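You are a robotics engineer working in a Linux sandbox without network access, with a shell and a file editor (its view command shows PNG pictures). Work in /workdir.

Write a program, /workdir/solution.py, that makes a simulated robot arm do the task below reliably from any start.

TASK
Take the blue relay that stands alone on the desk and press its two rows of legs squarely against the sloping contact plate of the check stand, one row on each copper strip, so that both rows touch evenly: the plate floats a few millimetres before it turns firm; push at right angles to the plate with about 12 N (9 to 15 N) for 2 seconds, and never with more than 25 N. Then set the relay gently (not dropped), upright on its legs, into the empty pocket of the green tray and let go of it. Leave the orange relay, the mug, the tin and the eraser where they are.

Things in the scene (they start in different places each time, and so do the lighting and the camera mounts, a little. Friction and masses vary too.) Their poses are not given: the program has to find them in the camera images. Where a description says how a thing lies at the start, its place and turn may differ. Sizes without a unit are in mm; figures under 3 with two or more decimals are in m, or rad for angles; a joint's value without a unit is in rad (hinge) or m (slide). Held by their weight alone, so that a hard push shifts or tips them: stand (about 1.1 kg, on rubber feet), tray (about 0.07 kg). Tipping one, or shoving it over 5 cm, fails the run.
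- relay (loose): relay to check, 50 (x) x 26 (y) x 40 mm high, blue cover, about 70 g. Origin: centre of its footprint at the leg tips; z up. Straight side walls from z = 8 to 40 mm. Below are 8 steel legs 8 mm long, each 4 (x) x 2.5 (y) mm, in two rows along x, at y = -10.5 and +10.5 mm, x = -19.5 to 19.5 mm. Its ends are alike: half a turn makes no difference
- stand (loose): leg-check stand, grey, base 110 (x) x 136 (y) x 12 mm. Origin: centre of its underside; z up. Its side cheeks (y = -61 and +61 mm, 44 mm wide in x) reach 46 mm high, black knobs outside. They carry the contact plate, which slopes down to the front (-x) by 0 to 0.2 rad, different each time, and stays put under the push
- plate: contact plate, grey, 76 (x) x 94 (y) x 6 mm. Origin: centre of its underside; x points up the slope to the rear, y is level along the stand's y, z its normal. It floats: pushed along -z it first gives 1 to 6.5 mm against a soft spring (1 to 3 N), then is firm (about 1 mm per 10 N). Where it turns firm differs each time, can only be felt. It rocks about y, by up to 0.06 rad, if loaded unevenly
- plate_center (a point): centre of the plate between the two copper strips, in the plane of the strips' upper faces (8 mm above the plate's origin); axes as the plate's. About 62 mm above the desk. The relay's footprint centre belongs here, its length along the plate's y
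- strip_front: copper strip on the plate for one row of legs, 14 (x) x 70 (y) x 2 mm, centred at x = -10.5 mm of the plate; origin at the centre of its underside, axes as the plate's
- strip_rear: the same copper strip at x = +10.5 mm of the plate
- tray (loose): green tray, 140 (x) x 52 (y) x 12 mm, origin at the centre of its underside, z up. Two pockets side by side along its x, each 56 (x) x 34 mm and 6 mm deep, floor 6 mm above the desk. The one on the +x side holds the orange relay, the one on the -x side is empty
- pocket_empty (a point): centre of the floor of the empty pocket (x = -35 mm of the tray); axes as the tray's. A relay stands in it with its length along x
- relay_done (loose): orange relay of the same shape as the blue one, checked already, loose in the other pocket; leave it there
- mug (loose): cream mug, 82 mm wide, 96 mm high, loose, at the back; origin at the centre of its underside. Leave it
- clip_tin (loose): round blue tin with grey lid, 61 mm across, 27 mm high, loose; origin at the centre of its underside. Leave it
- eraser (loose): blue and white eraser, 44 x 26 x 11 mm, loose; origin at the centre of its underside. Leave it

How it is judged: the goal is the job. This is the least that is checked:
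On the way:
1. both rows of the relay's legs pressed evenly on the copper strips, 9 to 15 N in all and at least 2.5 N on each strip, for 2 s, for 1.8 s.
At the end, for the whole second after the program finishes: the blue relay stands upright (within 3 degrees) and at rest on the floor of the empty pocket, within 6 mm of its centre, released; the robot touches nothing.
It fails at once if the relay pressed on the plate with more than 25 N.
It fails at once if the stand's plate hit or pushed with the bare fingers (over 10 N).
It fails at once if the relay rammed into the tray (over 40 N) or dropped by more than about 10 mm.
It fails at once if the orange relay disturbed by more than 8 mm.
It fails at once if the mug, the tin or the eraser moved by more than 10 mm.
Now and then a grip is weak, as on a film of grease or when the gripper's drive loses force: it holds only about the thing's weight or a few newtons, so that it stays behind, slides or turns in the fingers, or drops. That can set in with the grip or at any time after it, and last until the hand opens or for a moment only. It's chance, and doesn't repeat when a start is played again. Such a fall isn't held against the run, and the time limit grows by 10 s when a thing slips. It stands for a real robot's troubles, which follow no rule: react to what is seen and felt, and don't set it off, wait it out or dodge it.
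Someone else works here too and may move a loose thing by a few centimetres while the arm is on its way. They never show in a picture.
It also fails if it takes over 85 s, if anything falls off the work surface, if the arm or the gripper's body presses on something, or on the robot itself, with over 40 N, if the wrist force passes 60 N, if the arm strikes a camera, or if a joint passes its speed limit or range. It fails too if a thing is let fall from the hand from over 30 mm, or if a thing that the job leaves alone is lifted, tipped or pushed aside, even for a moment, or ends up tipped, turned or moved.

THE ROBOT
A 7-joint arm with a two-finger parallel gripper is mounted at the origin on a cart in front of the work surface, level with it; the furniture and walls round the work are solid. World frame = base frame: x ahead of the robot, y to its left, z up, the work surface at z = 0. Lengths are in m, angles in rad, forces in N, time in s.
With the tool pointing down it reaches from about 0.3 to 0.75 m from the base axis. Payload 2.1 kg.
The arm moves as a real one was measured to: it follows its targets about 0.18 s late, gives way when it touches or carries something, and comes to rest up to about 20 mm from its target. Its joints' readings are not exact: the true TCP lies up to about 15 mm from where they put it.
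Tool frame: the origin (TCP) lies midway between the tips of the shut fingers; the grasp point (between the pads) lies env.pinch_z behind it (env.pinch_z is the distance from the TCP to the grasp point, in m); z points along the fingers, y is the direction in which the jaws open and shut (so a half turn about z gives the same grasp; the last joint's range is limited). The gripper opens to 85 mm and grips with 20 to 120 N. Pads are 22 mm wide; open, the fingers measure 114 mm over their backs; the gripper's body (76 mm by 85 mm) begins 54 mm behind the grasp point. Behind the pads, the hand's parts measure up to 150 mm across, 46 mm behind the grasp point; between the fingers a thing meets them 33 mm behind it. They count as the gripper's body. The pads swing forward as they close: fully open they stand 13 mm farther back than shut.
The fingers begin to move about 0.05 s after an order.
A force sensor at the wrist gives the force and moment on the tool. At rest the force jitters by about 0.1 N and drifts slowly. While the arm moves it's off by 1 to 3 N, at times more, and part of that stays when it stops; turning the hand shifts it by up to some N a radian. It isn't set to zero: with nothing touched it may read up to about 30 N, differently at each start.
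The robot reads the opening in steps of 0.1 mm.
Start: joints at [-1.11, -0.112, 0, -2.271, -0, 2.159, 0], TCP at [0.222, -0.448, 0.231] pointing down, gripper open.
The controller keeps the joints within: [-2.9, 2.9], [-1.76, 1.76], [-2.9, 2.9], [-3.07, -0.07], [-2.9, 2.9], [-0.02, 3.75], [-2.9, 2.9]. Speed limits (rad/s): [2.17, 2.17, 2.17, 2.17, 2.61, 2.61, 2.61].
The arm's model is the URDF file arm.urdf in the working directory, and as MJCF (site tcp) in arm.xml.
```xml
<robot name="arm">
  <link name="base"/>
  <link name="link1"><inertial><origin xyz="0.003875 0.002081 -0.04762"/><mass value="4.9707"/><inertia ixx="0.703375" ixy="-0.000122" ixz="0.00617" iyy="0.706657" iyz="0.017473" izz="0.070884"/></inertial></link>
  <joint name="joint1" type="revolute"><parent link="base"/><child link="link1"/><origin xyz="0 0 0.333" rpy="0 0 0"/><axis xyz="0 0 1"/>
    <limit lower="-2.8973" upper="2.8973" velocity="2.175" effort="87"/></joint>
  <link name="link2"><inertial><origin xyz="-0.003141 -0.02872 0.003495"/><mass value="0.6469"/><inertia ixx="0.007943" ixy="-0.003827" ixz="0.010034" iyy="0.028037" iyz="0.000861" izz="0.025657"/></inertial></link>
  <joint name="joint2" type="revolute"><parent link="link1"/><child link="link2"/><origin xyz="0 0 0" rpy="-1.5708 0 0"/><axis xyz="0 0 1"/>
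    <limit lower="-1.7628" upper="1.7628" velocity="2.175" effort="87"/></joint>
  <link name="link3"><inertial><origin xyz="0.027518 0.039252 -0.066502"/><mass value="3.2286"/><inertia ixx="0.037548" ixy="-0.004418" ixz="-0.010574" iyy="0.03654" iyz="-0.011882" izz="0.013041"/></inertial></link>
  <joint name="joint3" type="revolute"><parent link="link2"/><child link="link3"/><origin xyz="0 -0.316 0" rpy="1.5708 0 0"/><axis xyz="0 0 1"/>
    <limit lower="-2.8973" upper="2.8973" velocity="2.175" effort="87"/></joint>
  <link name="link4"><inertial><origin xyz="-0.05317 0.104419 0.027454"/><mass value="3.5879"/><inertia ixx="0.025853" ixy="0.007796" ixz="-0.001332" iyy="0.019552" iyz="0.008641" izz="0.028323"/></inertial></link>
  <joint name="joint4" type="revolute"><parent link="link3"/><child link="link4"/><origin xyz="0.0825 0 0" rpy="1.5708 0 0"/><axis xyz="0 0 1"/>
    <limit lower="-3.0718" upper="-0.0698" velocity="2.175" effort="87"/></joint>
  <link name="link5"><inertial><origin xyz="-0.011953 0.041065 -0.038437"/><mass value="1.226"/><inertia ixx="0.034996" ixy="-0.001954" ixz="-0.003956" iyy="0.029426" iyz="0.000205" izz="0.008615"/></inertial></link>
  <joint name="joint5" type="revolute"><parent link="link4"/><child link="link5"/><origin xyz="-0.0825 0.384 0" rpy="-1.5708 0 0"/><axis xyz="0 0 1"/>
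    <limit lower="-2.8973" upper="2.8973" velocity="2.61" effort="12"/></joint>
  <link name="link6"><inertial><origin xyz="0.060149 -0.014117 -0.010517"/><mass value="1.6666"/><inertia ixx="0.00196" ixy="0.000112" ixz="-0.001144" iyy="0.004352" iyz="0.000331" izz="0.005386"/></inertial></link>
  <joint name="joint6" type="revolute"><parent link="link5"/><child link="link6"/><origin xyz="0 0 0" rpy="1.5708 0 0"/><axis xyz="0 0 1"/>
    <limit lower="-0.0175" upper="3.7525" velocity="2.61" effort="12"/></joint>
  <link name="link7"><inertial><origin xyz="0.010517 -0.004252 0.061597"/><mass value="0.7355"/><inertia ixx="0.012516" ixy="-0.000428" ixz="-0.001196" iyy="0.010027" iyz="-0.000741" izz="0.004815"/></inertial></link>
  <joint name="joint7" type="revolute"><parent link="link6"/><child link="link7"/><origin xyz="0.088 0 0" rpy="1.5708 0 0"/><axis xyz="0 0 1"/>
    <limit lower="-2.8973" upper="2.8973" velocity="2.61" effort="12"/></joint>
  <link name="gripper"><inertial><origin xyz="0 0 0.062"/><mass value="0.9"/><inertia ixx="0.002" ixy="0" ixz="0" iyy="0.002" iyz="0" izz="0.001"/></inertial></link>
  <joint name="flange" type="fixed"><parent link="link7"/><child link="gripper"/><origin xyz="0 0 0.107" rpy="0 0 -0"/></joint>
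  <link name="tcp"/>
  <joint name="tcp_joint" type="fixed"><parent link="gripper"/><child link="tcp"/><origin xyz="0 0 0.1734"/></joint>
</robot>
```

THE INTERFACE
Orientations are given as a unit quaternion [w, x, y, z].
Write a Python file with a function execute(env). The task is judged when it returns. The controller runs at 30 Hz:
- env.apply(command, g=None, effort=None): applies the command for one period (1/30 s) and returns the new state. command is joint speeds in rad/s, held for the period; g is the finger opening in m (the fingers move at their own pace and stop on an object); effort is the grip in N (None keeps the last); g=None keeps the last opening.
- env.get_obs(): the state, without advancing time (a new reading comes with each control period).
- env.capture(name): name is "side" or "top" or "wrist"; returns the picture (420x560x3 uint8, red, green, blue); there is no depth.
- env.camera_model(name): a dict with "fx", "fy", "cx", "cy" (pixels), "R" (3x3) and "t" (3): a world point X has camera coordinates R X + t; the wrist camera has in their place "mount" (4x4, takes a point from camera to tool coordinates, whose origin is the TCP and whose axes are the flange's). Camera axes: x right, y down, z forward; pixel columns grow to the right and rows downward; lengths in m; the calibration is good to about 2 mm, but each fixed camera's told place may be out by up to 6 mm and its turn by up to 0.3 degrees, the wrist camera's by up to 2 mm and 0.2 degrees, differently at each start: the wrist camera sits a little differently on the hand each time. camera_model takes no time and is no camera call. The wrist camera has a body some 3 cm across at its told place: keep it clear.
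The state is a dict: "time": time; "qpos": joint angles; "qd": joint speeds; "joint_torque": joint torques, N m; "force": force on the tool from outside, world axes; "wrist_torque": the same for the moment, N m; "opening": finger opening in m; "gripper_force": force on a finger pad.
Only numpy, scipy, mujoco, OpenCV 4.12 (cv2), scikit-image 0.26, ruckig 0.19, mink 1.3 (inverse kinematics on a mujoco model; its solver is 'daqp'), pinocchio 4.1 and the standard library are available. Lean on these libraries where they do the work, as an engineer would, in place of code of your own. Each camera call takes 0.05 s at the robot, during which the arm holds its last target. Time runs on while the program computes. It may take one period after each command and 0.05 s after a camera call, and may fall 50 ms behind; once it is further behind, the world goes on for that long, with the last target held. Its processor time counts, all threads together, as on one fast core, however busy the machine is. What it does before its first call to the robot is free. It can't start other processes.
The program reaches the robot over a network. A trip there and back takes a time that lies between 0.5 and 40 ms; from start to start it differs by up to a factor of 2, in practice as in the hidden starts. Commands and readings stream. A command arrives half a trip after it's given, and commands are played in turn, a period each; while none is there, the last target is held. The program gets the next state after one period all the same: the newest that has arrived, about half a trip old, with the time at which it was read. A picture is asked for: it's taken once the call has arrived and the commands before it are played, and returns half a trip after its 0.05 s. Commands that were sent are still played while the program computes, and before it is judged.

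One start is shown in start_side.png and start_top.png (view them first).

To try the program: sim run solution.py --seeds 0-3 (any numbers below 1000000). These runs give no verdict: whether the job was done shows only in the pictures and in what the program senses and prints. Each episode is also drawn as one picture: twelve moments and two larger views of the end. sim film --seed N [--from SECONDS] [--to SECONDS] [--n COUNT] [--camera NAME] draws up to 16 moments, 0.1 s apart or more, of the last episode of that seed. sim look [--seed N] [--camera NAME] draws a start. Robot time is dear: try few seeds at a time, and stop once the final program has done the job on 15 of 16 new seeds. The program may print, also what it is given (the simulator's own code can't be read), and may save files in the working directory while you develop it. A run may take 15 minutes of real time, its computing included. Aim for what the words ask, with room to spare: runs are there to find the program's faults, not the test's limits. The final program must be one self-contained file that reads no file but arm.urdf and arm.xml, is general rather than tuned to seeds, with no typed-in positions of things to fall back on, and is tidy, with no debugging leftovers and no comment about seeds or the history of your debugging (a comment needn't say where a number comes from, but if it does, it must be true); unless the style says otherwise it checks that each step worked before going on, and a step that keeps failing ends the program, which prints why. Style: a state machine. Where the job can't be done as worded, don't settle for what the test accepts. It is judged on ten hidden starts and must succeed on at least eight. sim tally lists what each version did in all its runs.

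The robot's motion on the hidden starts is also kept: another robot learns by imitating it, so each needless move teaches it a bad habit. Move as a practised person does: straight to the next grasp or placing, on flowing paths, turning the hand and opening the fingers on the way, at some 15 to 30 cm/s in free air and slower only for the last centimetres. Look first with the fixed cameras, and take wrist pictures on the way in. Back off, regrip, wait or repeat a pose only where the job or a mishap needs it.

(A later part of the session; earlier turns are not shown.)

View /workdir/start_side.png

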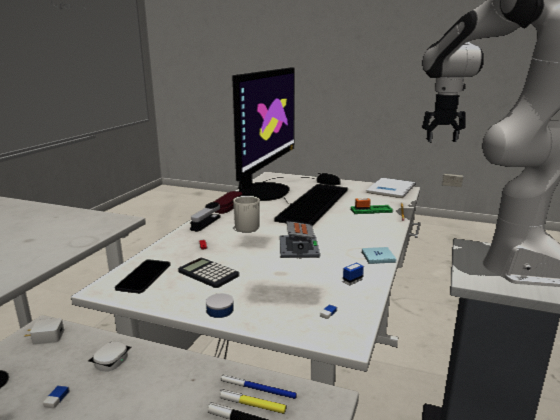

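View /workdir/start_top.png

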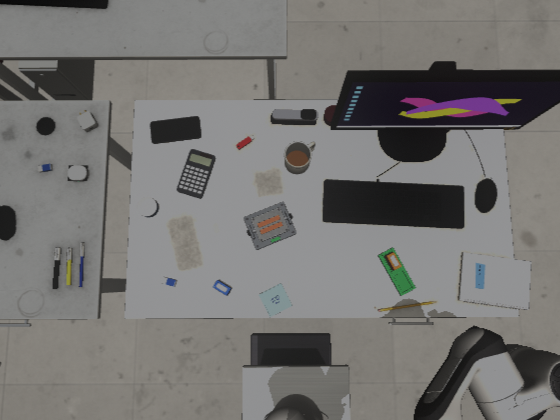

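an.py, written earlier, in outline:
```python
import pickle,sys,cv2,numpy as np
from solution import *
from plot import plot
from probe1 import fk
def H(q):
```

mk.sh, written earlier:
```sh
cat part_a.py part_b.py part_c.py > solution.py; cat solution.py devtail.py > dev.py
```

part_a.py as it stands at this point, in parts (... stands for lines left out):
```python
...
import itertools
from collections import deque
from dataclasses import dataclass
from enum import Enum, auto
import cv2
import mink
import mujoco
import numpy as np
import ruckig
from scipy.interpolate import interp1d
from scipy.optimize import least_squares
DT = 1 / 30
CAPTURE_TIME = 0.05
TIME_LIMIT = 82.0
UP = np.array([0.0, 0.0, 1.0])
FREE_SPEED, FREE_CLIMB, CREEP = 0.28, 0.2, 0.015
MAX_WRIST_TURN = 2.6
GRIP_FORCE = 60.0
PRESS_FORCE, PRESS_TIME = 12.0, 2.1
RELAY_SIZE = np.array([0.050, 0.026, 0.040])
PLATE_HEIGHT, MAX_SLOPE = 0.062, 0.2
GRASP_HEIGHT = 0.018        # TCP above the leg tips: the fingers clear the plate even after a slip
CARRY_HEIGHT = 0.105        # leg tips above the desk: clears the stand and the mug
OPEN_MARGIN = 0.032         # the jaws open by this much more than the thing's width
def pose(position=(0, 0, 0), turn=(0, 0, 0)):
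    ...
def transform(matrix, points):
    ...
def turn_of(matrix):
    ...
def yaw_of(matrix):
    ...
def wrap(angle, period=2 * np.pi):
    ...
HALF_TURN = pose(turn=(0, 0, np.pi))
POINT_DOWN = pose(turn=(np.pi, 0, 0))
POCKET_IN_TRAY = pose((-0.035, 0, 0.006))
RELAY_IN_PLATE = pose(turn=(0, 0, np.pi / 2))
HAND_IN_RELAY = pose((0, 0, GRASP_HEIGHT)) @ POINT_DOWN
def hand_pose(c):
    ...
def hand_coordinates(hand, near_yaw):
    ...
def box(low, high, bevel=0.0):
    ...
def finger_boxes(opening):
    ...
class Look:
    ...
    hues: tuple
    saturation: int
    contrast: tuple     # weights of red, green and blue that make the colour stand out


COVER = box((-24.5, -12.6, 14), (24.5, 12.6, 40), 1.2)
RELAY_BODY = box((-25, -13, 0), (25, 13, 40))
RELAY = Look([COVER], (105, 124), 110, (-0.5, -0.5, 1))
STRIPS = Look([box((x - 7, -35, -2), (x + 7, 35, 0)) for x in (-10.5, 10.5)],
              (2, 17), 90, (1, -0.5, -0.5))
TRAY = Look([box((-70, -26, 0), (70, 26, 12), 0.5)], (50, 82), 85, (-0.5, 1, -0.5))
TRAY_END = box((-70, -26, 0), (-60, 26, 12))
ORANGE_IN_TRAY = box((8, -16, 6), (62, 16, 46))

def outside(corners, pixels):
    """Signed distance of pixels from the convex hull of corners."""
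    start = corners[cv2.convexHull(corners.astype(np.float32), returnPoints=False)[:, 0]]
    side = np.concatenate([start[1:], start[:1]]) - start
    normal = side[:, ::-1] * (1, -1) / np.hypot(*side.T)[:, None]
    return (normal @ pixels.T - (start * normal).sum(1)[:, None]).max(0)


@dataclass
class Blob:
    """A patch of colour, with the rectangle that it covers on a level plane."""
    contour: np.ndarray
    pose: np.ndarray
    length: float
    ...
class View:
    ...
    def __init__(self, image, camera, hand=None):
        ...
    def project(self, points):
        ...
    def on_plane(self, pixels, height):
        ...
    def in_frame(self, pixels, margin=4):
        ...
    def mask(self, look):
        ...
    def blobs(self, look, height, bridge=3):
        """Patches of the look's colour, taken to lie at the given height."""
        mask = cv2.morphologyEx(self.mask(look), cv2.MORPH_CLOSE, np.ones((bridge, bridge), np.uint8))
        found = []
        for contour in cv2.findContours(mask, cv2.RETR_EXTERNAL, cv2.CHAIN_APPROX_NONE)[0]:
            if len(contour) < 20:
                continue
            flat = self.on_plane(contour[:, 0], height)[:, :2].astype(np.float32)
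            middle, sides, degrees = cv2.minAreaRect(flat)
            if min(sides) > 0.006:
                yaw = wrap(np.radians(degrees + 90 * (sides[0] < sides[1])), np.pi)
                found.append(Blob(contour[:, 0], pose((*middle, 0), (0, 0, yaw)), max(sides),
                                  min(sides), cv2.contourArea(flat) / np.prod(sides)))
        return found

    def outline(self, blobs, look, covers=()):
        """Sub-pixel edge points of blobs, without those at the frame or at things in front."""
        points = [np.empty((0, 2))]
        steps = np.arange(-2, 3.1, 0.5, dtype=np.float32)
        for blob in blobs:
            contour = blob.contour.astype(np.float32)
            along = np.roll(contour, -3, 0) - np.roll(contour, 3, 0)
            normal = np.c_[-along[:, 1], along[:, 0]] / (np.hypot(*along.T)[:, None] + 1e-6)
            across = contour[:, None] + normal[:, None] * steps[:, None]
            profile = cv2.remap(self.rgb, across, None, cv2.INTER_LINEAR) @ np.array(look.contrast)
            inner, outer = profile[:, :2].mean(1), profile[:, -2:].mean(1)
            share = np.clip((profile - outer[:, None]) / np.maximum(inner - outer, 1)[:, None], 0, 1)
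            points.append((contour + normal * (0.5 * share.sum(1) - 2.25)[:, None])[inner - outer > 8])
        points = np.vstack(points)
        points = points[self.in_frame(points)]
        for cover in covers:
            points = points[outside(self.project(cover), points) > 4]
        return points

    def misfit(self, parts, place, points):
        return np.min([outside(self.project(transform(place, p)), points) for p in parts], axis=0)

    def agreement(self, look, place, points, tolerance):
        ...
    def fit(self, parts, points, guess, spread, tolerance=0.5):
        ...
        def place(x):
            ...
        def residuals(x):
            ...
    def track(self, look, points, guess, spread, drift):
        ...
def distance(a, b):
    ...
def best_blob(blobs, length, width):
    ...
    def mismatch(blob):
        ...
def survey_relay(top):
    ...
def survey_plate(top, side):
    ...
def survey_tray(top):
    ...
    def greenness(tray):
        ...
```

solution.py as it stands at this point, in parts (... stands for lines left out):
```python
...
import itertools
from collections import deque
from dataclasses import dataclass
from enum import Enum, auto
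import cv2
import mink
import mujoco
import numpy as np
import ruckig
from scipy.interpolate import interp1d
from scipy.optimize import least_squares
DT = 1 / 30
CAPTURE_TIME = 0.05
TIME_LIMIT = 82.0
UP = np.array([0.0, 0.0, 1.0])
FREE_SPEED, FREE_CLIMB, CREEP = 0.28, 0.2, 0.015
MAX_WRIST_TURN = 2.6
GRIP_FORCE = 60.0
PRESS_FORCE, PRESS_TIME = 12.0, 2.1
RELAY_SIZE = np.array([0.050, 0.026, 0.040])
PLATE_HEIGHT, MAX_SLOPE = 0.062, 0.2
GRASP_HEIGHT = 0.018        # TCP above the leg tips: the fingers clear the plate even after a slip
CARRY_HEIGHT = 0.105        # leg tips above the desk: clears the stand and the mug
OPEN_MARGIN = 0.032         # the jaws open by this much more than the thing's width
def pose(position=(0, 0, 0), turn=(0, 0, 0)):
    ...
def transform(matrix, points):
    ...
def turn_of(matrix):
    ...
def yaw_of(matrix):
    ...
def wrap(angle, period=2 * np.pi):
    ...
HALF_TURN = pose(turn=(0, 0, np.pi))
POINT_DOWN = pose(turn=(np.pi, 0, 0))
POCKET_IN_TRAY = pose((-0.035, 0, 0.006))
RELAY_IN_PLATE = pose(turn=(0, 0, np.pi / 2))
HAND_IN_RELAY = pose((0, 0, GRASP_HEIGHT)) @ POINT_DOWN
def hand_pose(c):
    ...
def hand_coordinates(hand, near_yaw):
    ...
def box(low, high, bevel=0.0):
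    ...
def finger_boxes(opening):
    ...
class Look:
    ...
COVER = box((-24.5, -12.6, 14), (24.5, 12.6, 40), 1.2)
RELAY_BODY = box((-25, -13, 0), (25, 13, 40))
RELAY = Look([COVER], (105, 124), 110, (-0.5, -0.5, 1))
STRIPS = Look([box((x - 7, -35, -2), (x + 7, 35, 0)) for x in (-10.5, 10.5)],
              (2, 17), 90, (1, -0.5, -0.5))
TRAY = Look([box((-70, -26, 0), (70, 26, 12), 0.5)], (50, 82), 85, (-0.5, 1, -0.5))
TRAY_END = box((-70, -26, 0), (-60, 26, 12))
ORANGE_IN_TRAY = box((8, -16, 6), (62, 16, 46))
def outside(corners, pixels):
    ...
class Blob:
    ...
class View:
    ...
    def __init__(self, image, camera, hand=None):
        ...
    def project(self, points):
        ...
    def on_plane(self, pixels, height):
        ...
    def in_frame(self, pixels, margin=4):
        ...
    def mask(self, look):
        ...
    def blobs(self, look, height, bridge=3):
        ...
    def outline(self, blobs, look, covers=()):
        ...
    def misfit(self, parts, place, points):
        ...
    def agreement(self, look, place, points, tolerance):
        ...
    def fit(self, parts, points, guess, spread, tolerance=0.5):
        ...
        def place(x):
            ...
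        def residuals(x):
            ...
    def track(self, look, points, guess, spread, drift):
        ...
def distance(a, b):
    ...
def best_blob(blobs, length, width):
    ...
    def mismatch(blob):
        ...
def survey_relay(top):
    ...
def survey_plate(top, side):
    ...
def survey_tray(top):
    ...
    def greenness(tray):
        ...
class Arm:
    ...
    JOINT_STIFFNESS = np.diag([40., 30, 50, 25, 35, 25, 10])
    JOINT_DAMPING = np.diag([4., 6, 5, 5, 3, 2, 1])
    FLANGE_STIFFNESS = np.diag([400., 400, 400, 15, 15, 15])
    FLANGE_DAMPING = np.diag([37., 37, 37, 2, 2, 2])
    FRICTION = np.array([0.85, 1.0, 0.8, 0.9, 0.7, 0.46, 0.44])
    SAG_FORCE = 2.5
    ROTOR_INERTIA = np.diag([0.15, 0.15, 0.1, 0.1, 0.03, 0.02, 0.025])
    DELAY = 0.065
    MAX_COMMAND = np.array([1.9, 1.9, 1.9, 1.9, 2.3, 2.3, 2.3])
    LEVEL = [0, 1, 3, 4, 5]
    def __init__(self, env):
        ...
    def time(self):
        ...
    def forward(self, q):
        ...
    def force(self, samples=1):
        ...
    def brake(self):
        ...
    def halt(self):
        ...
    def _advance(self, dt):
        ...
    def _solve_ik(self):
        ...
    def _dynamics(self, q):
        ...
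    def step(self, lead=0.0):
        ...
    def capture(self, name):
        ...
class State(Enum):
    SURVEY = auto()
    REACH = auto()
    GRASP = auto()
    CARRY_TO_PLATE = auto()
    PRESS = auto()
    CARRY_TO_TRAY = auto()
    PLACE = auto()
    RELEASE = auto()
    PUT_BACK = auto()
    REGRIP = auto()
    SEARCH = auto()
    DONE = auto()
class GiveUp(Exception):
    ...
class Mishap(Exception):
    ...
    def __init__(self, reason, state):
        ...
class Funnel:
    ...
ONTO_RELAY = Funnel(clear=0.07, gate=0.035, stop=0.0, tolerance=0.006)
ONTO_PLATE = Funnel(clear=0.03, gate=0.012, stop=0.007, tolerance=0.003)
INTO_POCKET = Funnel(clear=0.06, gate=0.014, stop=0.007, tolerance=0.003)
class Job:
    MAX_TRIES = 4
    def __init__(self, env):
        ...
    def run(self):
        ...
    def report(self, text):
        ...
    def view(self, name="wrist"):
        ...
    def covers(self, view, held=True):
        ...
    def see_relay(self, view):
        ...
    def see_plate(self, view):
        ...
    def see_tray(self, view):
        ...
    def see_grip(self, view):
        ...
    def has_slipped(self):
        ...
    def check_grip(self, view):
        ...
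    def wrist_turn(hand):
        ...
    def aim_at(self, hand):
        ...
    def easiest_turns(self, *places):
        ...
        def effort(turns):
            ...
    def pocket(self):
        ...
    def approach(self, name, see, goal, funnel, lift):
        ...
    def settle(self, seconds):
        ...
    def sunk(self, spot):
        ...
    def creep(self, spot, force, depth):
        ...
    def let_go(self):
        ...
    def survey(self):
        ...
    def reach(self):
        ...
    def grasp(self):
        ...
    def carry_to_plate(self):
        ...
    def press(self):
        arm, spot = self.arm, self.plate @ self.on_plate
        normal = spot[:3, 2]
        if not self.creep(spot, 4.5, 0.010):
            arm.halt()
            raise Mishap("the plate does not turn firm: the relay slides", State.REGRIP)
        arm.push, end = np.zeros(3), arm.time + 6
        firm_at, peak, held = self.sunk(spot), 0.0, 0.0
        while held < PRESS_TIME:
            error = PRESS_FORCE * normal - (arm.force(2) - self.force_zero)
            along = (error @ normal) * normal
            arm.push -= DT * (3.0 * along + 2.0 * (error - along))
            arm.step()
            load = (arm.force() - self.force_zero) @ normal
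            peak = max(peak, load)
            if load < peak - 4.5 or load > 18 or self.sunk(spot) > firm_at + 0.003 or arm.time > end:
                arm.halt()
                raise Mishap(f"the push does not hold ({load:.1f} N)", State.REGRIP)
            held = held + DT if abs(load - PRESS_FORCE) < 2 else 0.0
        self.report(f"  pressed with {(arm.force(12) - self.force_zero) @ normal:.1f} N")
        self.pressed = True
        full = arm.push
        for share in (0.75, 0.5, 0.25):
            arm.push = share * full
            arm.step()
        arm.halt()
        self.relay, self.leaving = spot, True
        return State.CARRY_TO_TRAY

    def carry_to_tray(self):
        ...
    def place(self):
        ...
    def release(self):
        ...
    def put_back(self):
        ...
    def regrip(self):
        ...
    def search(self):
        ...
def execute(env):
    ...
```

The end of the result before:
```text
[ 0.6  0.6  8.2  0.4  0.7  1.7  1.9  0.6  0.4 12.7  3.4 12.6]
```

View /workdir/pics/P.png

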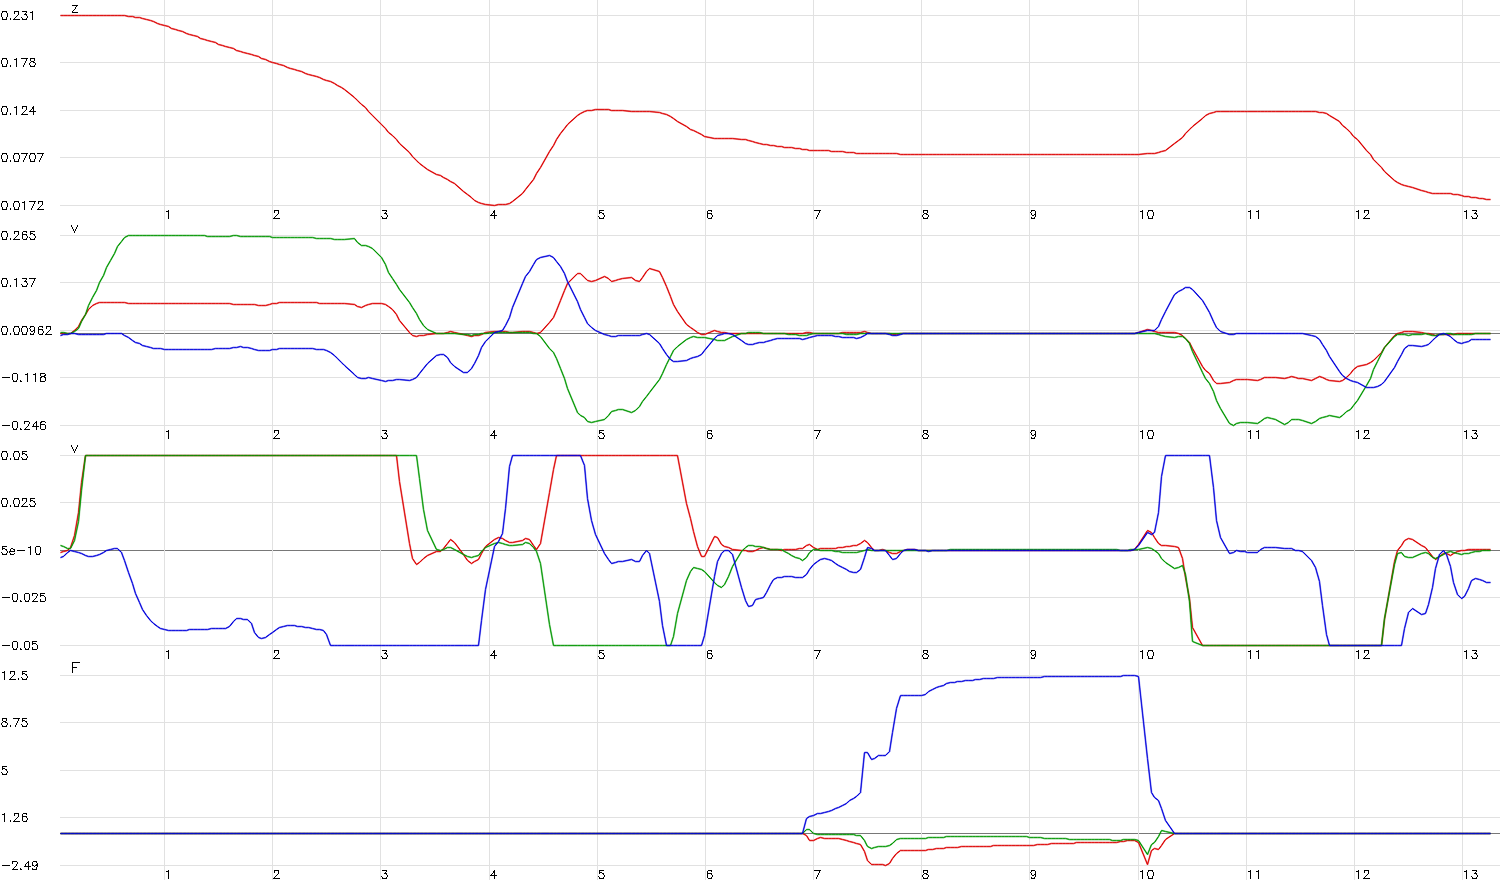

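```bash
cd /workdir; cat > hook.py <<'E'

class Measured(Job):
    def creep(s,*a):
        s.arm.step(); s.n0=len(s.arm.env.LOG); return super().creep(*a)
    def report(s,text):
        super().report(text)
        if 'pressed with' in text:
            L=s.arm.env.LOG; R=s.arm.hand[:3,:3]
            z=L[s.n0+3:s.n0+10]
            F=R.T@(np.mean([l['force'] for l in L[-20:]],0)-np.mean([l['force'] for l in z],0)); M=R.T@(np.mean([l['wrist_torque'] for l in L[-20:]],0)-np.mean([l['wrist_torque'] for l in z],0))
            v=s.view(); B=[b for b in v.blobs(STRIPS,s.plate[2,3]) if distance(b.pose,s.plate)<.085 and b.width<.021]
            P=v.fit(STRIPS.parts,v.outline(B,STRIPS,s.covers(v)),s.plate@pose((0,0,-.004)),[.01,.01,.01,.004,.2,.1],1.); P=v.fit(STRIPS.parts,v.outline(B,STRIPS,s.covers(v)),P,[.01,.01,.01,.002,.2,.1])
            six=lambda T:(np.r_[T[:3,3],turn_of(T)]*1e3).round(1)
            print('        slope %.3f'%np.arcsin(s.plate[2,0]),'plate moved',six(np.linalg.inv(s.plate)@P),'relay in plate',six(np.linalg.inv(P)@v.hand@s.grip@np.linalg.inv(s.on_plate)),'F',F.round(2),'M',M.round(3), 'ty.px %.0f'%(R[:,1]@s.plate[:3,0]))
JOB=Measured
E
cat > exp1.py <<'E'

class Exp(Measured):
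    def carry_to_tray(s):
        for off in [((0,0,0),(0,.03,0)),((0,0,0),(0,-.03,0)),((.003,0,0),(0,0,0)),((-.003,0,0),(0,0,0)),((0,0,0),(.025,0,0)),((0,0,0),(-.025,0,0))]:
            print('OFF',off); s.arm.goal[2]+=.03; s.settle(.6)
            base=s.on_plate; s.on_plate=pose(*off)@base
            s.approach("plate", s.see_plate, lambda: s.plate @ s.on_plate @ np.linalg.inv(s.grip), ONTO_PLATE, 0.025)
            s.press(); s.on_plate=base
        return super().carry_to_tray()
JOB=Exp
E
echo 'cat part_a.py part_b.py part_c.py > solution.py; cat solution.py devtail.py hook.py > dev.py' > mk.sh; sh mk.sh; cat dev.py exp1.py > dev1.py; sim run dev1.py --seeds 0-1
```

```text
seed 0: ran (45.7 s, 0.16 s of it while the program computed)
  peaks (forces smoothed over 0.04 s; joint_speed as a share of its limit): {'wrist_N': 11.69, 'joint_speed': 0.36}
  printed:
      0.0 s  SURVEY
      0.2 s  REACH
      4.2 s  GRASP
      4.5 s  CARRY_TO_PLATE
      7.0 s  PRESS
     10.5 s    pressed with 12.0 N
            slope 0.184 plate moved [-0.7 -0.3 -2.8 -0.  -2.  -0. ] relay in plate [ 1.3  0.6  0.3  2.2 -0.6 -4.9] F [  0.45  -0.02 -12.08] M [ 0.063 -0.09   0.001] ty.px 1
     10.7 s  CARRY_TO_TRAY
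    OFF ((0, 0, 0), (0, 0.03, 0))
     15.3 s    pressed with 12.0 N
            slope 0.179 plate moved [-0.4 -0.3 -2.9 -0.  19.5  0.2] relay in plate [  1.9   0.9   0.3   2.7 -23.9   0.6] F [  0.46  -0.22 -11.91] M [ 0.089 -0.062  0.004] ty.px 1
    OFF ((0, 0, 0), (0, -0.03, 0))
     20.3 s    pressed with 12.0 N
            slope 0.176 plate moved [ -0.6  -0.2  -2.7   0.  -21.   -0.8] relay in plate [ 1.8  0.6  0.5  1.8 16.6  0.3] F [  0.31  -0.15 -11.85] M [ 0.138 -0.206  0.003] ty.px 1
    OFF ((0.003, 0, 0), (0, 0, 0))
     25.1 s    pressed with 12.0 N
            slope 0.174 plate moved [-0.6 -0.1 -3.5 -0.1 17.   2.2] relay in plate [  1.6   0.5   0.9   1.6 -20.4  -1.8] F [  0.35   0.09 -11.52] M [ 0.078 -0.103  0.001] ty.px 1
    OFF ((-0.003, 0, 0), (0, 0, 0))
     30.0 s    pressed with 12.0 N
            slope 0.181 plate moved [-0.6 -0.2 -2.6  0.  -2.7 -0.1] relay in plate [ 2.1  0.8  0.4  2.2 -2.3 -0.3] F [  0.56   0.38 -11.95] M [-0.009 -0.18  -0.001] ty.px 1
    OFF ((0, 0, 0), (0.025, 0, 0))
     34.9 s    pressed with 12.1 N
            slope 0.181 plate moved [-0.6 -0.3 -2.9  0.  -5.9 -0.6] relay in plate [1.4 0.9 0.6 1.9 2.4 1.2] F [  0.33  -0.1  -11.71] M [ 0.105 -0.138  0.003] ty.px 1
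    OFF ((0, 0, 0), (-0.025, 0, 0))
     39.8 s    pressed with 12.0 N
            slope 0.181 plate moved [-0.6 -0.3 -2.9 -0.  -4.5  0. ] relay in plate [ 1.9  0.4  0.1  2.   0.2 -0.1] F [  0.42  -0.18 -12.12] M [ 0.136  0.047 -0.004] ty.px 1
     42.8 s  PLACE
     43.2 s    felt True -0.0018758644991674032
     43.2 s  RELEASE
    [-0.0005 -0.0011  0.0029] {'relay': 44.0417, 'plate': 36.2833, 'tray': 42.6167}
     44.2 s  done: the relay is checked and stands in the pocket
    d/r_70435.pkl
seed 1: ran (45.83 s, 0.13 s of it while the program computed)
  peaks (forces smoothed over 0.04 s; joint_speed as a share of its limit): {'wrist_N': 12.05, 'joint_speed': 0.43}
  printed:
      0.0 s  SURVEY
      0.2 s  REACH
      4.1 s  GRASP
      4.5 s  CARRY_TO_PLATE
      7.2 s  PRESS
     10.8 s    pressed with 12.0 N
            slope 0.084 plate moved [-0.5  0.4 -5.8 -0.   3.6  2. ] relay in plate [ 1.2 -0.9 -0.3 -0.9 -5.6 -3.3] F [ -0.15   0.06 -11.76] M [-0.105  0.026 -0.001] ty.px -1
     10.9 s  CARRY_TO_TRAY
    OFF ((0, 0, 0), (0, 0.03, 0))
     15.6 s    pressed with 12.0 N
            slope 0.097 plate moved [-0.3  0.5 -5.7 -0.  32.1  1.8] relay in plate [  0.5  -1.5  -0.4  -1.9 -33.9   0.2] F [ -0.17   0.05 -12.26] M [-0.017 -0.015 -0.006] ty.px -1
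    OFF ((0, 0, 0), (0, -0.03, 0))
     20.6 s    pressed with 12.1 N
            slope 0.098 plate moved [ -0.7   0.4  -5.9  -0.  -26.4   0.8] relay in plate [ 1.3 -1.  -0.2 -1.5 24.6 -1.4] F [ -0.16  -0.2  -12.12] M [-0.076 -0.053  0.006] ty.px -1
    OFF ((0.003, 0, 0), (0, 0, 0))
     25.4 s    pressed with 12.0 N
            slope 0.102 plate moved [-0.5  0.5 -5.6 -0.   2.5  0.4] relay in plate [ 1.1 -1.  -0.4 -0.1 -5.2  0.9] F [  0.15  -0.06 -12.1 ] M [-0.075  0.073 -0.004] ty.px -1
    OFF ((-0.003, 0, 0), (0, 0, 0))
     30.4 s    pressed with 12.0 N
            slope 0.098 plate moved [-0.5  0.5 -5.7  0.   4.6 -1.9] relay in plate [ 0.9 -1.3 -0.3 -2.1 -6.5  1.1] F [  0.05   0.06 -11.78] M [-0.087 -0.062  0.002] ty.px -1
    OFF ((0, 0, 0), (0.025, 0, 0))
     35.1 s    pressed with 12.1 N
            slope 0.096 plate moved [-0.5  0.4 -5.6 -0.   1.6  1. ] relay in plate [ 0.6 -0.8 -0.2 -1.6 -2.8 -1.9] F [ -0.11   0.22 -11.67] M [-0.071  0.071  0.003] ty.px -1
    OFF ((0, 0, 0), (-0.025, 0, 0))
     40.2 s    pressed with 12.0 N
            slope 0.095 plate moved [-0.3  0.4 -5.2 -0.   4.9 -0.1] relay in plate [ 0.9 -0.8 -0.4 -0.1 -6.9  0.7] F [ -0.07  -0.24 -11.76] M [-0.032 -0.247  0.003] ty.px -1
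     42.9 s  PLACE
     43.4 s    felt True -0.0010839574003789557
     43.4 s  RELEASE
    [-0.     -0.0007  0.0014] {'relay': 44.1917, 'plate': 36.5667, 'tray': 42.7083}
     44.4 s  done: the relay is checked and stands in the pocket
    d/r_65681.pkl
seed 0 drawn, picture: /workdir/pics/film_15_0.png
seed 1 drawn, picture: /workdir/pics/film_15_1.png
2 run
```

```bash
cd /workdir; python3 an.py d/r_70435.pkl 2.5 8 | cut -c1-170; python3 an.py d/r_65681.pkl 2.5 12 | cut -c1-170; sed -i 's/for off in \[.*\]:/for off in [((0,0,0),(0,.09,0)),((0,0,0),(0,-.09,0)),((0,0,0),(.06,0,0)),((0,0,0),(-.06,0,0)),((0,0,0),(0,0,0))]:/' exp1.py; cat dev.py exp1.py > dev1.py; sim run dev1.py --seeds 1-2 | grep -v -e ' s  [A-Z]' -e 'pressed with'
```

View /workdir/pics/P.png

```text
 3.08 z148 grip None ['relay'] [ 489.2  345.2    2.9    0.    -0.1 1532.4]
 3.33 z122 grip None ['relay'] [ 487.6  348.     1.8    0.    -0.4 1543. ]
 3.58 z 90 grip None ['relay'] [ 485.1  345.5    3.3    0.    -0.5 1546.1]
 3.83 z 59 grip None ['relay'] [ 484.3  345.4    4.     0.    -1.1 1543. ]
 4.08 z 33 grip None ['relay'] [ 484.   345.2    3.5   -0.1   -1.7 1543.3]
 4.58 z 22 grip [ -0.6   0.2  17.1  -0.3 -16.   -3.1] [] [ 484.   345.2    3.5   -0.1   -1.7 1543.3]
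 4.83 z 24 grip [ -0.6   0.2  17.1  -0.3 -16.   -3.1] [] [ 484.   345.2    3.5   -0.1   -1.7 1543.3]
 5.08 z 57 grip [ -0.6   0.2  17.1  -0.3 -16.   -3.1] [] [ 484.   345.2    3.5   -0.1   -1.7 1543.3]
 5.33 z107 grip [ -0.6   0.2  17.1  -0.3 -16.   -3.1] [] [ 484.   345.2    3.5   -0.1   -1.7 1543.3]
 5.58 z121 grip [ -0.6   0.2  17.1  -0.3 -16.   -3.1] [] [ 484.   345.2    3.5   -0.1   -1.7 1543.3]
 5.84 z120 grip [ -0.6   0.2  17.1  -0.3 -16.   -3.1] [] [ 484.   345.2    3.5   -0.1   -1.7 1543.3]
 6.09 z121 grip [ -0.6   0.2  17.1  -0.3 -16.   -3.1] ['plate'] [ 579.1   71.7   67.4 -101.8 -167.8 -568.5]
 6.34 z121 grip [ -0.6   0.2  17.1  -0.3 -16.   -3.1] ['plate'] [ 580.1   71.7   67.5  -95.  -158.3 -566.4]
 6.60 z116 grip [ -0.6   0.2  17.1  -0.3 -16.   -3.1] ['plate'] [ 580.3   72.1   66.9  -94.9 -158.4 -568.1]
 6.85 z 98 grip [ -0.9   0.1  19.8  -0.5 -26.9  -2.5] ['plate'] [ 580.2   72.1   66.7  -94.5 -157.8 -567. ]
 2.67 z147 grip None [] 
 2.92 z119 grip None ['relay'] [587.7 178.5   3.3  -0.1  -0.1 716.8]
 3.17 z 88 grip None ['relay'] [586.4 179.4   3.1  -0.2  -0.2 719.1]
 3.42 z 74 grip None ['relay'] [585.9 179.7   3.2  -0.2  -0.3 722.8]
 3.68 z 78 grip None ['relay'] [585.9 179.7   3.3  -0.6  -0.6 719.3]
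 3.93 z 52 grip None ['relay'] [585.5 179.5   3.9  -1.1  -1.  719.9]
 4.52 z 22 grip [ 0.4  2.  17.3 -0.2 13.9 -4.2] [] [585.5 179.5   3.9  -1.1  -1.  719.9]
 4.78 z 25 grip [ 0.4  2.  17.3 -0.2 13.9 -4.2] [] [585.5 179.5   3.9  -1.1  -1.  719.9]
 5.03 z 61 grip [ 0.4  2.  17.3 -0.2 13.9 -4.2] [] [585.5 179.5   3.9  -1.1  -1.  719.9]
 5.28 z108 grip [ 0.4  2.  17.3 -0.2 13.9 -4.2] [] [585.5 179.5   3.9  -1.1  -1.  719.9]
 5.53 z122 grip [ 0.4  2.  17.3 -0.2 13.9 -4.2] [] [585.5 179.5   3.9  -1.1  -1.  719.9]
 5.78 z123 grip [ 0.4  2.  17.3 -0.2 13.9 -4.2] ['plate'] [667.4  22.8  67.5  44.3 -84.5 494.8]
 6.03 z122 grip [ 0.4  2.  17.3 -0.2 13.9 -4.2] ['plate'] [667.1  23.1  67.5  32.3 -65.3 496.7]
 6.28 z122 grip [ 0.4  2.  17.3 -0.2 13.9 -4.2] [] [667.1  23.1  67.5  32.3 -65.3 496.7]
 6.54 z121 grip [ 0.4  2.  17.3 -0.2 13.9 -4.2] [] [667.1  23.1  67.5  32.3 -65.3 496.7]
 6.79 z121 grip [ 0.4  2.  17.3 -0.2 13.9 -4.2] ['plate'] [666.   24.   67.2  36.5 -73.1 491.2]
 7.04 z107 grip [ 0.4  2.  17.3 -0.2 13.9 -4.2] ['plate'] [666.   24.4  67.1  37.6 -75.3 492.3]
10.79 z 78 grip [ 0.4  2.  17.3 -0.2 13.9 -4.2] [] [666.   24.4  67.1  37.6 -75.3 492.3]
11.58 z102 grip [ 0.4  2.  17.3 -0.2 13.9 -4.2] ['plate'] [665.9  24.3  66.9  40.2 -80.1 492.2]
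11.83 z104 grip [ 0.4  2.  17.3 -0.2 13.9 -4.2] ['plate'] [665.9  24.3  66.8  43.4 -86.3 492. ]
seed 1: ran (42.35 s, 0.1 s of it while the program computed)
  peaks (forces smoothed over 0.04 s; joint_speed as a share of its limit): {'wrist_N': 12.16, 'joint_speed': 0.43}
  printed:
            slope 0.084 plate moved [-0.5  0.4 -5.8 -0.   3.6  2. ] relay in plate [ 1.2 -0.9 -0.3 -0.9 -5.6 -3.3] F [ -0.15   0.06 -11.76] M [-0.105  0.026 -0.001] ty.px -1
    OFF ((0, 0, 0), (0, 0.09, 0))
            slope 0.092 plate moved [-0.   0.5 -5.7 -0.  56.3 -1.2] relay in plate [  0.5  -0.4  -0.1  -0.  -60.    2.1] F [ -0.12   0.03 -12.13] M [ 0.026 -0.047 -0.001] ty.px -1
    OFF ((0, 0, 0), (0, -0.09, 0))
            slope 0.101 plate moved [ -1.1   0.5  -5.5  -0.  -49.6   0.6] relay in plate [ 2.3 -1.2 -0.1 -1.5 47.3 -1.2] F [  0.1    0.1  -12.07] M [-0.12  -0.098  0.   ] ty.px -1
    OFF ((0, 0, 0), (0.06, 0, 0))
            slope 0.102 plate moved [-0.5  0.6 -5.5 -0.  16.5 -0.3] relay in plate [  0.8  -1.    0.3  -1.  -16.8  -0.2] F [ -0.12   0.05 -12.3 ] M [-0.1    0.132  0.008] ty.px -1
    OFF ((0, 0, 0), (-0.06, 0, 0))
            slope 0.099 plate moved [-0.5  0.4 -5.8  0.   4.4 -0.8] relay in plate [ 1.2 -0.6  0.1  0.4 -6.3  1.4] F [ -0.18  -0.09 -11.77] M [-0.033 -0.243  0.003] ty.px -1
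    OFF ((0, 0, 0), (0, 0, 0))
            slope 0.098 plate moved [-0.6  0.3 -5.9 -0.  -1.  -0.6] relay in plate [ 0.9 -1.4 -0.3 -2.5 -0.8 -1.4] F [ -0.32   0.28 -12.07] M [-0.115 -0.079  0.008] ty.px -1
     39.9 s    felt True -0.0013254470956044675
    [ 0.0008 -0.0003  0.0014] {'relay': 40.75, 'plate': 32.9333, 'tray': 39.3667}
     41.0 s  done: the relay is checked and stands in the pocket
    d/r_65681.pkl
seed 2: ran (41.36 s, 0.08 s of it while the program computed)
  peaks (forces smoothed over 0.04 s; joint_speed as a share of its limit): {'wrist_N': 12.16, 'joint_speed': 0.36}; upsets: ['relay was moved 19 mm at 2.8 s']
  printed:
            slope 0.145 plate moved [-1.   0.5 -3.8 -0.1 -2.2 -0.4] relay in plate [ 1.2 -0.4 -0.1  0.4  1.1  0.3] F [  0.25   0.14 -12.4 ] M [-0.006 -0.131  0.004] ty.px 1
    OFF ((0, 0, 0), (0, 0.09, 0))
            slope 0.135 plate moved [-0.   0.  -3.6 -0.  56.1 -3.2] relay in plate [  1.1   0.3  -0.   -0.1 -61.3   3.9] F [  0.03  -0.01 -12.32] M [-0.058 -0.163  0.005] ty.px 1
    OFF ((0, 0, 0), (0, -0.09, 0))
            slope 0.140 plate moved [ -0.8   0.1  -3.1  -0.1 -46.9  -1.5] relay in plate [ 3.3  0.6  0.1  1.2 41.6  2.5] F [  0.09   0.05 -12.98] M [ 0.225 -0.154 -0.003] ty.px 1
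    OFF ((0, 0, 0), (0.06, 0, 0))
            slope 0.136 plate moved [-0.5 -0.1 -3.9 -0.1  3.6 -1.1] relay in plate [ 1.4  0.2  0.9  0.3 -6.8  0.7] F [ -0.13  -0.22 -12.22] M [ 0.072 -0.271  0.001] ty.px 1
    OFF ((0, 0, 0), (-0.06, 0, 0))
            slope 0.137 plate moved [-0.3  0.2 -3.4 -0.1  6.8 -0.4] relay in plate [  1.2  -0.3   0.2   0.7 -10.1   0.7] F [  0.1    0.15 -12.2 ] M [ 0.16   0.263 -0.004] ty.px 1
    OFF ((0, 0, 0), (0, 0, 0))
            slope 0.134 plate moved [-0.5  0.1 -3.7 -0.1 -2.2 -0.3] relay in plate [ 1.2 -0.  -0.   0.1 -1.  -0.3] F [ -0.31   0.06 -11.83] M [ 0.057 -0.249 -0.002] ty.px 1
     39.0 s    felt True -0.0021198065888292056
    [ 0.0007 -0.001   0.0032] {'relay': 39.775, 'plate': 32.125, 'tray': 38.2833}
     40.0 s  done: the relay is checked and stands in the pocket
    d/r_77463.pkl
seed 1 drawn, picture: /workdir/pics/film_17_1.png
seed 2 drawn, picture: /workdir/pics/film_17_2.png
2 run
```

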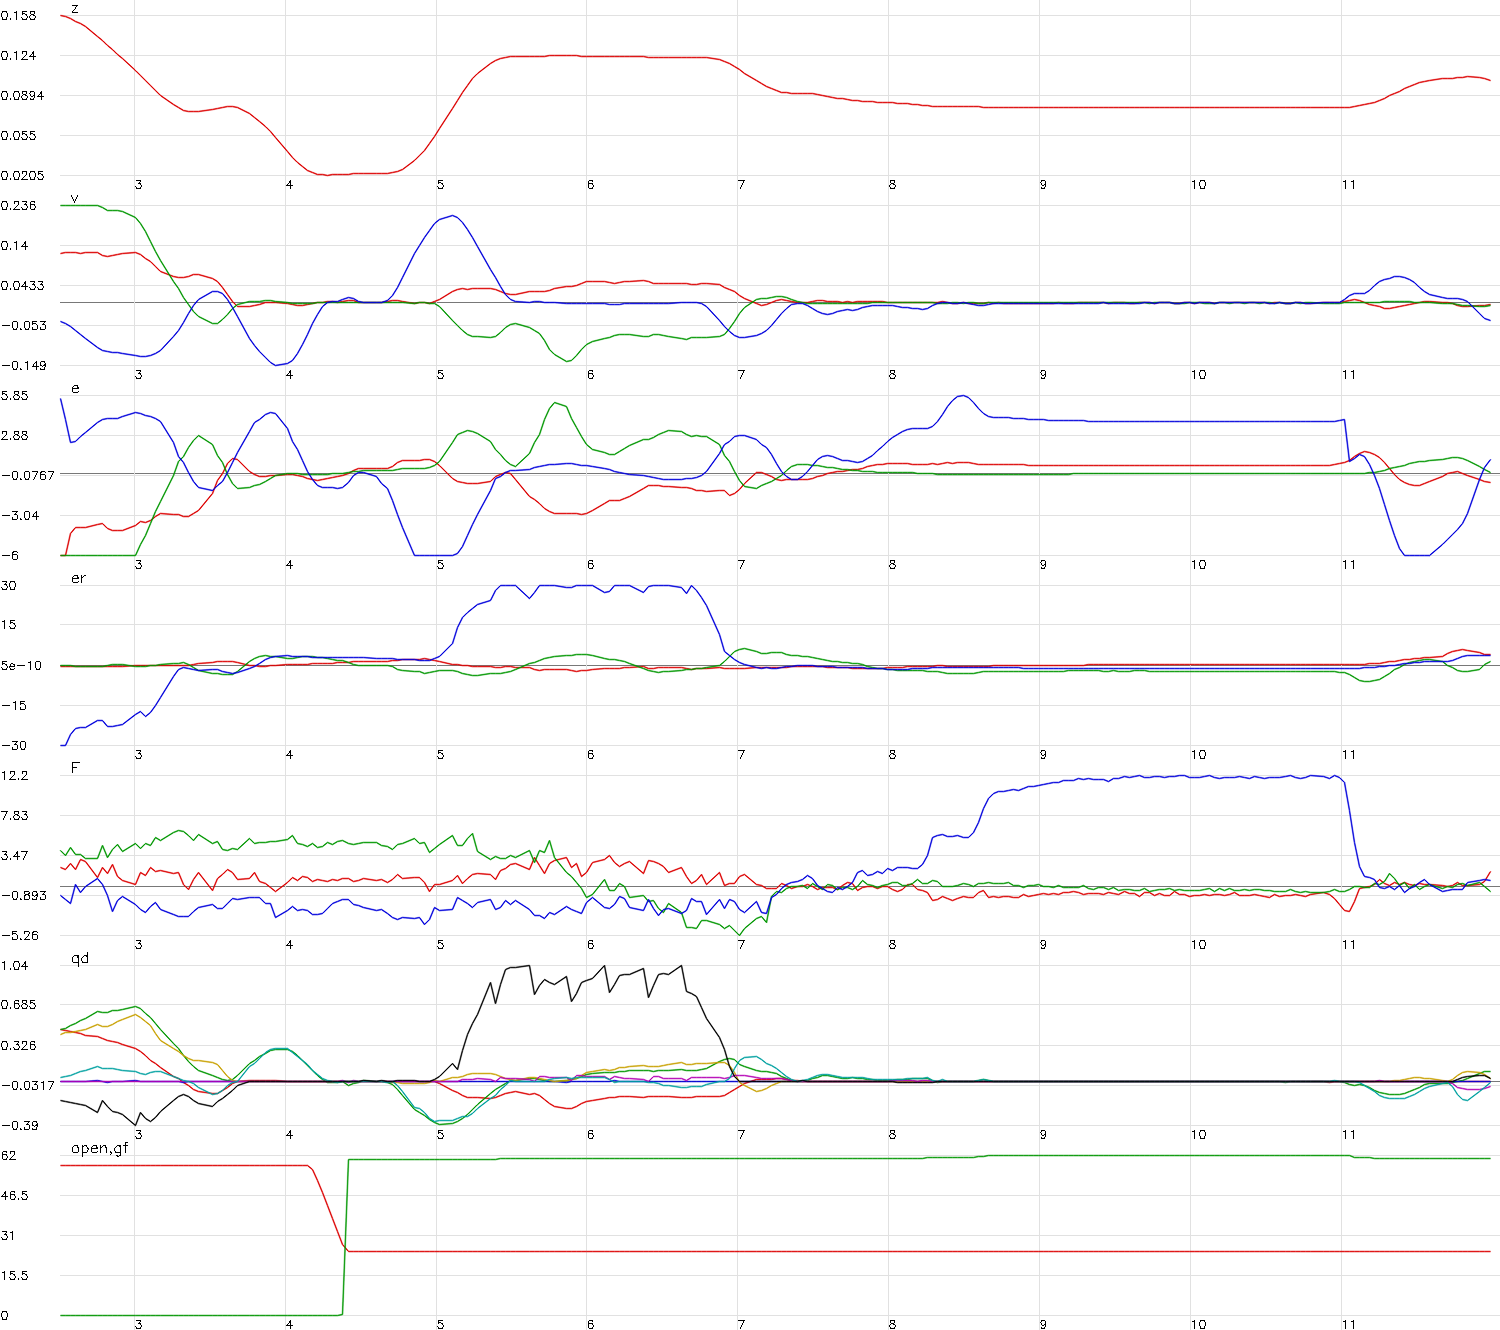

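```bash
cd /workdir; python3 - <<'E'
def sub(f,a,b,n=1):
    s=open(f).read(); assert a in s,(f,a); open(f,'w').write(s.replace(a,b))
A='part_a.py'
sub(A,'    contour: np.ndarray\n','    contour: np.ndarray\n    holes: list\n')
sub(A,'''        for contour in cv2.findContours(mask, cv2.RETR_EXTERNAL, cv2.CHAIN_APPROX_NONE)[0]:
            if len(contour) < 20:
                continue
''','''        contours, family = cv2.findContours(mask, cv2.RETR_CCOMP, cv2.CHAIN_APPROX_NONE)
        for index, contour in enumerate(contours):
            if len(contour) < 20 or family[0, index, 3] >= 0:
                continue
            holes = [contours[i][:, 0] for i in np.flatnonzero(family[0, :, 3] == index)
                     if len(contours[i]) > 70]
''')
sub(A,'''Blob(contour[:, 0], pose((*middle, 0), (0, 0, yaw)), max(sides),
                                  min(sides),''','''Blob(contour[:, 0], holes, pose((*middle, 0), (0, 0, yaw)),
                                  max(sides), min(sides),''')
sub(A,'''        for blob in blobs:
            contour = blob.contour.astype(np.float32)
''','''        for contour in (c for blob in blobs for c in (blob.contour, *blob.holes)):
            contour = contour.astype(np.float32)
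''')
sub(A,'''        return np.min([outside(self.project(transform(place, p)), points) for p in parts], axis=0)
''','''        """Signed distance of each point from the nearest part's outline."""
        gaps = np.array([outside(self.project(transform(place, p)), points) for p in parts])
        return gaps[np.abs(gaps).argmin(0), np.arange(len(points))]
''')
sub(A,'RELAY = Look([COVER]','LABEL = box((-18, -7.5, 40), (18, 7.5, 40))\nRELAY = Look([COVER, LABEL]')
E
sh mk.sh; cat > t7.py <<'E'
from an import *
import glob
np.set_printoptions(precision=2)
O=[]
for f in sorted(glob.glob('d/r_*')):
    D=pickle.load(open(f,'rb'));L=D['LOG'];n=0
    for nm,im,a,b,k in D['IM']:
        s=L[min(k,len(L)-1)]
        if nm!='wrist':continue
        held=s['grip'] is not None
        if held: n+=1
        if held and (n%6!=1): continue
        hand=H(a['qpos']+a['qd']*.004);v=View(im,D['cams'][nm],hand);T=hand@s['grip'] if held else s['relay']
        B=[x for x in v.blobs(RELAY,T[2,3]+.033) if distance(x.pose,T)<.02]
        if not B or not v.in_frame(B[0].contour).all(): continue
        pts=v.outline(B,RELAY,[transform(hand,x) for x in finger_boxes(a['opening'])])
        if held: T=hand@pose(s['grip'][:3,3])@POINT_DOWN
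        O.append((f,held,v,pts,T,a['time']))
print(len(O))
def shape(x): return [box((-x[0],-x[1],x[2]),(x[0],x[1],40),x[3]),box((-x[4],-x[5],40+x[6]),(x[4],x[5],40+x[6]))]
x=np.array([24.5,12.6,14,1.2,18,7.5,0.]);P=[o[4] for o in O];sp=np.array([.01,.01,.01,.003,.01,.05])
P=[o[2].fit(shape(x),o[3],T,sp,2.) for o,T in zip(O,P)]
from scipy.sparse import lil_matrix
N=sum(len(o[3])+6 for o in O);S=lil_matrix((N,7+6*len(O)));S[:,:7]=1;r=0
for i,o in enumerate(O): S[r:r+len(o[3])+6,7+6*i:13+6*i]=1;r+=len(o[3])+6
def place(z,i): return O[i][4]@pose(z[7+6*i:10+6*i]/1e3,z[10+6*i:13+6*i]/1e2)
def res(z):
    sh=shape(z[:7]);R=[]
    for i,o in enumerate(O):
        d=o[2].misfit(sh,place(z,i),o[3])/.4;R+=[np.sign(d)*np.sqrt(np.log1p(d*d))*.4,z[7+6*i:13+6*i]/[5,5,1.5,1,1,5]]
    return np.concatenate(R)
z0=np.r_[x,np.concatenate([six(np.linalg.inv(o[4])@T)/[1,1,1,10,10,10] for o,T in zip(O,P)])]
z=least_squares(res,z0,jac_sparsity=S,max_nfev=40).x;print(z[:7])
for i,o in enumerate(O):
    T=place(z,i);d=o[2].misfit(shape(z[:7]),T,o[3]);print(o[0],'%.1f'%o[5],o[1],len(d),'%.2f %.2f'%(np.median(abs(d)),(abs(d)<1).mean()),six(np.linalg.inv(o[2].hand)@T@POINT_DOWN) if o[1] else hand_coordinates(T@POINT_DOWN,0)*1e3)
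E
python3 t7.py
```

```text
41
[24.46 12.6  14.06  1.18 17.48  7.16  0.19]
d/r_65681.pkl 2.9 False 393 0.11 1.00 [588.1  179.24   3.23  -2.77  -7.25 718.9 ]
d/r_65681.pkl 3.2 False 483 0.09 1.00 [586.75 179.57   2.93  -3.4   -5.32 719.34]
d/r_65681.pkl 3.4 False 531 0.08 1.00 [585.84 179.55   3.41  -4.95  -9.19 720.62]
d/r_65681.pkl 3.7 False 522 0.09 1.00 [586.26 179.5    2.89  -8.46 -13.05 719.29]
d/r_65681.pkl 3.9 False 594 0.08 1.00 [585.98 179.36   3.01 -10.2  -14.5  719.27]
d/r_65681.pkl 4.5 True 471 0.08 1.00 [  0.16   2.41  17.1  -15.33   8.26  -0.56]
d/r_65681.pkl 6.0 True 470 0.09 1.00 [  0.17   2.6   17.16 -17.98   7.45  -0.36]
d/r_65681.pkl 11.6 True 473 0.10 1.00 [  0.08   2.63  16.99 -17.07   6.93  -0.65]
d/r_65681.pkl 17.3 True 473 0.10 1.00 [  0.1    2.67  17.01 -18.     7.13  -0.65]
d/r_65681.pkl 22.8 True 472 0.10 1.00 [  0.11   2.66  17.01 -17.87   7.3   -0.79]
d/r_65681.pkl 31.6 True 472 0.10 1.00 [ -0.08   2.62  16.9  -16.93   2.43  -0.12]
d/r_65681.pkl 37.0 True 473 0.09 1.00 [  0.08   2.61  16.98 -16.31   7.35  -0.43]
d/r_65681.pkl 38.5 True 470 0.10 1.00 [  0.18   2.37  16.95 -11.93   9.96  -2.96]
d/r_65681.pkl 40.7 False 540 0.17 1.00 [ 439.5  -311.16    9.74   -6.36   -2.8  -592.16]
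d/r_70435.pkl 3.3 False 384 0.17 0.98 [ 487.52  346.2     3.36   -0.95  -12.5  1539.49]
d/r_70435.pkl 3.6 False 485 0.11 1.00 [ 485.85  345.67    3.09   -6.32  -15.45 1546.12]
d/r_70435.pkl 3.8 False 578 0.15 1.00 [ 485.24  345.22    3.51   -6.55  -31.01 1544.1 ]
d/r_70435.pkl 4.1 False 662 0.13 1.00 [ 484.84  345.23    3.8    -4.04  -30.57 1543.75]
d/r_70435.pkl 4.6 True 404 0.08 1.00 [ -0.19   0.51  17.33 -19.19  -1.2   -1.17]
d/r_70435.pkl 6.1 True 401 0.10 1.00 [ -0.09   0.47  17.43 -17.76  -0.29  -2.65]
d/r_70435.pkl 11.5 True 402 0.10 1.00 [ -0.1    0.21  20.03 -10.06   2.59  -1.9 ]
d/r_70435.pkl 20.3 True 403 0.12 1.00 [ -0.14   0.23  20.08 -10.99  -0.59  -0.63]
d/r_70435.pkl 26.2 True 403 0.11 1.00 [-0.11  0.15 20.03 -8.56  2.33 -1.78]
d/r_70435.pkl 34.9 True 402 0.10 1.00 [ -0.18   0.23  20.01 -10.72  -0.78  -0.6 ]
d/r_70435.pkl 40.3 True 401 0.12 1.00 [-0.17  0.18 20.03 -9.74  1.2  -0.84]
d/r_70435.pkl 41.8 True 403 0.08 1.00 [ 0.02  0.09 20.11 -6.69  4.17 -2.98]
d/r_70435.pkl 44.0 False 534 0.14 1.00 [ 412.07 -345.76   10.61  -32.96   -6.03  497.5 ]
d/r_77463.pkl 2.8 False 320 0.29 0.99 [ 471.92  258.68    2.78   -5.78  -20.76 1055.43]
d/r_77463.pkl 3.0 False 388 0.17 1.00 [ 470.35  257.61    2.39   -4.11  -19.08 1056.48]
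d/r_77463.pkl 3.3 False 472 0.12 1.00 [ 469.28  259.12    0.94   -3.46   -7.92 1069.11]
d/r_77463.pkl 3.5 False 550 0.14 1.00 [ 467.6   258.8     1.29   -4.03   -6.82 1071.94]
d/r_77463.pkl 3.8 False 607 0.12 1.00 [ 467.3   258.42    1.71   -5.16   -8.81 1069.43]
d/r_77463.pkl 4.4 True 409 0.09 1.00 [  0.14   0.66  16.63 -11.73   4.8    2.8 ]
d/r_77463.pkl 5.9 True 410 0.09 1.00 [  0.18   0.62  16.67 -12.08   5.33   3.88]
d/r_77463.pkl 11.4 True 410 0.11 1.00 [  0.12   0.86  16.57 -17.96   5.11   4.05]
d/r_77463.pkl 16.9 True 407 0.10 1.00 [  0.01   0.72  16.44 -14.66   3.77   2.5 ]
d/r_77463.pkl 26.3 True 409 0.09 1.00 [ 0.14  0.51 16.57 -9.06  5.08  2.58]
d/r_77463.pkl 31.8 True 408 0.08 0.99 [  0.26   0.75  16.66 -15.54   5.93   2.78]
d/r_77463.pkl 36.7 True 408 0.10 1.00 [  0.07   0.81  16.54 -17.12   3.49   4.46]
d/r_77463.pkl 38.2 True 409 0.09 1.00 [  0.1    0.77  16.61 -13.89   4.4    2.31]
d/r_77463.pkl 39.7 False 540 0.10 1.00 [ 440.74 -222.19    8.63  -17.46   -1.06  163.65]
```

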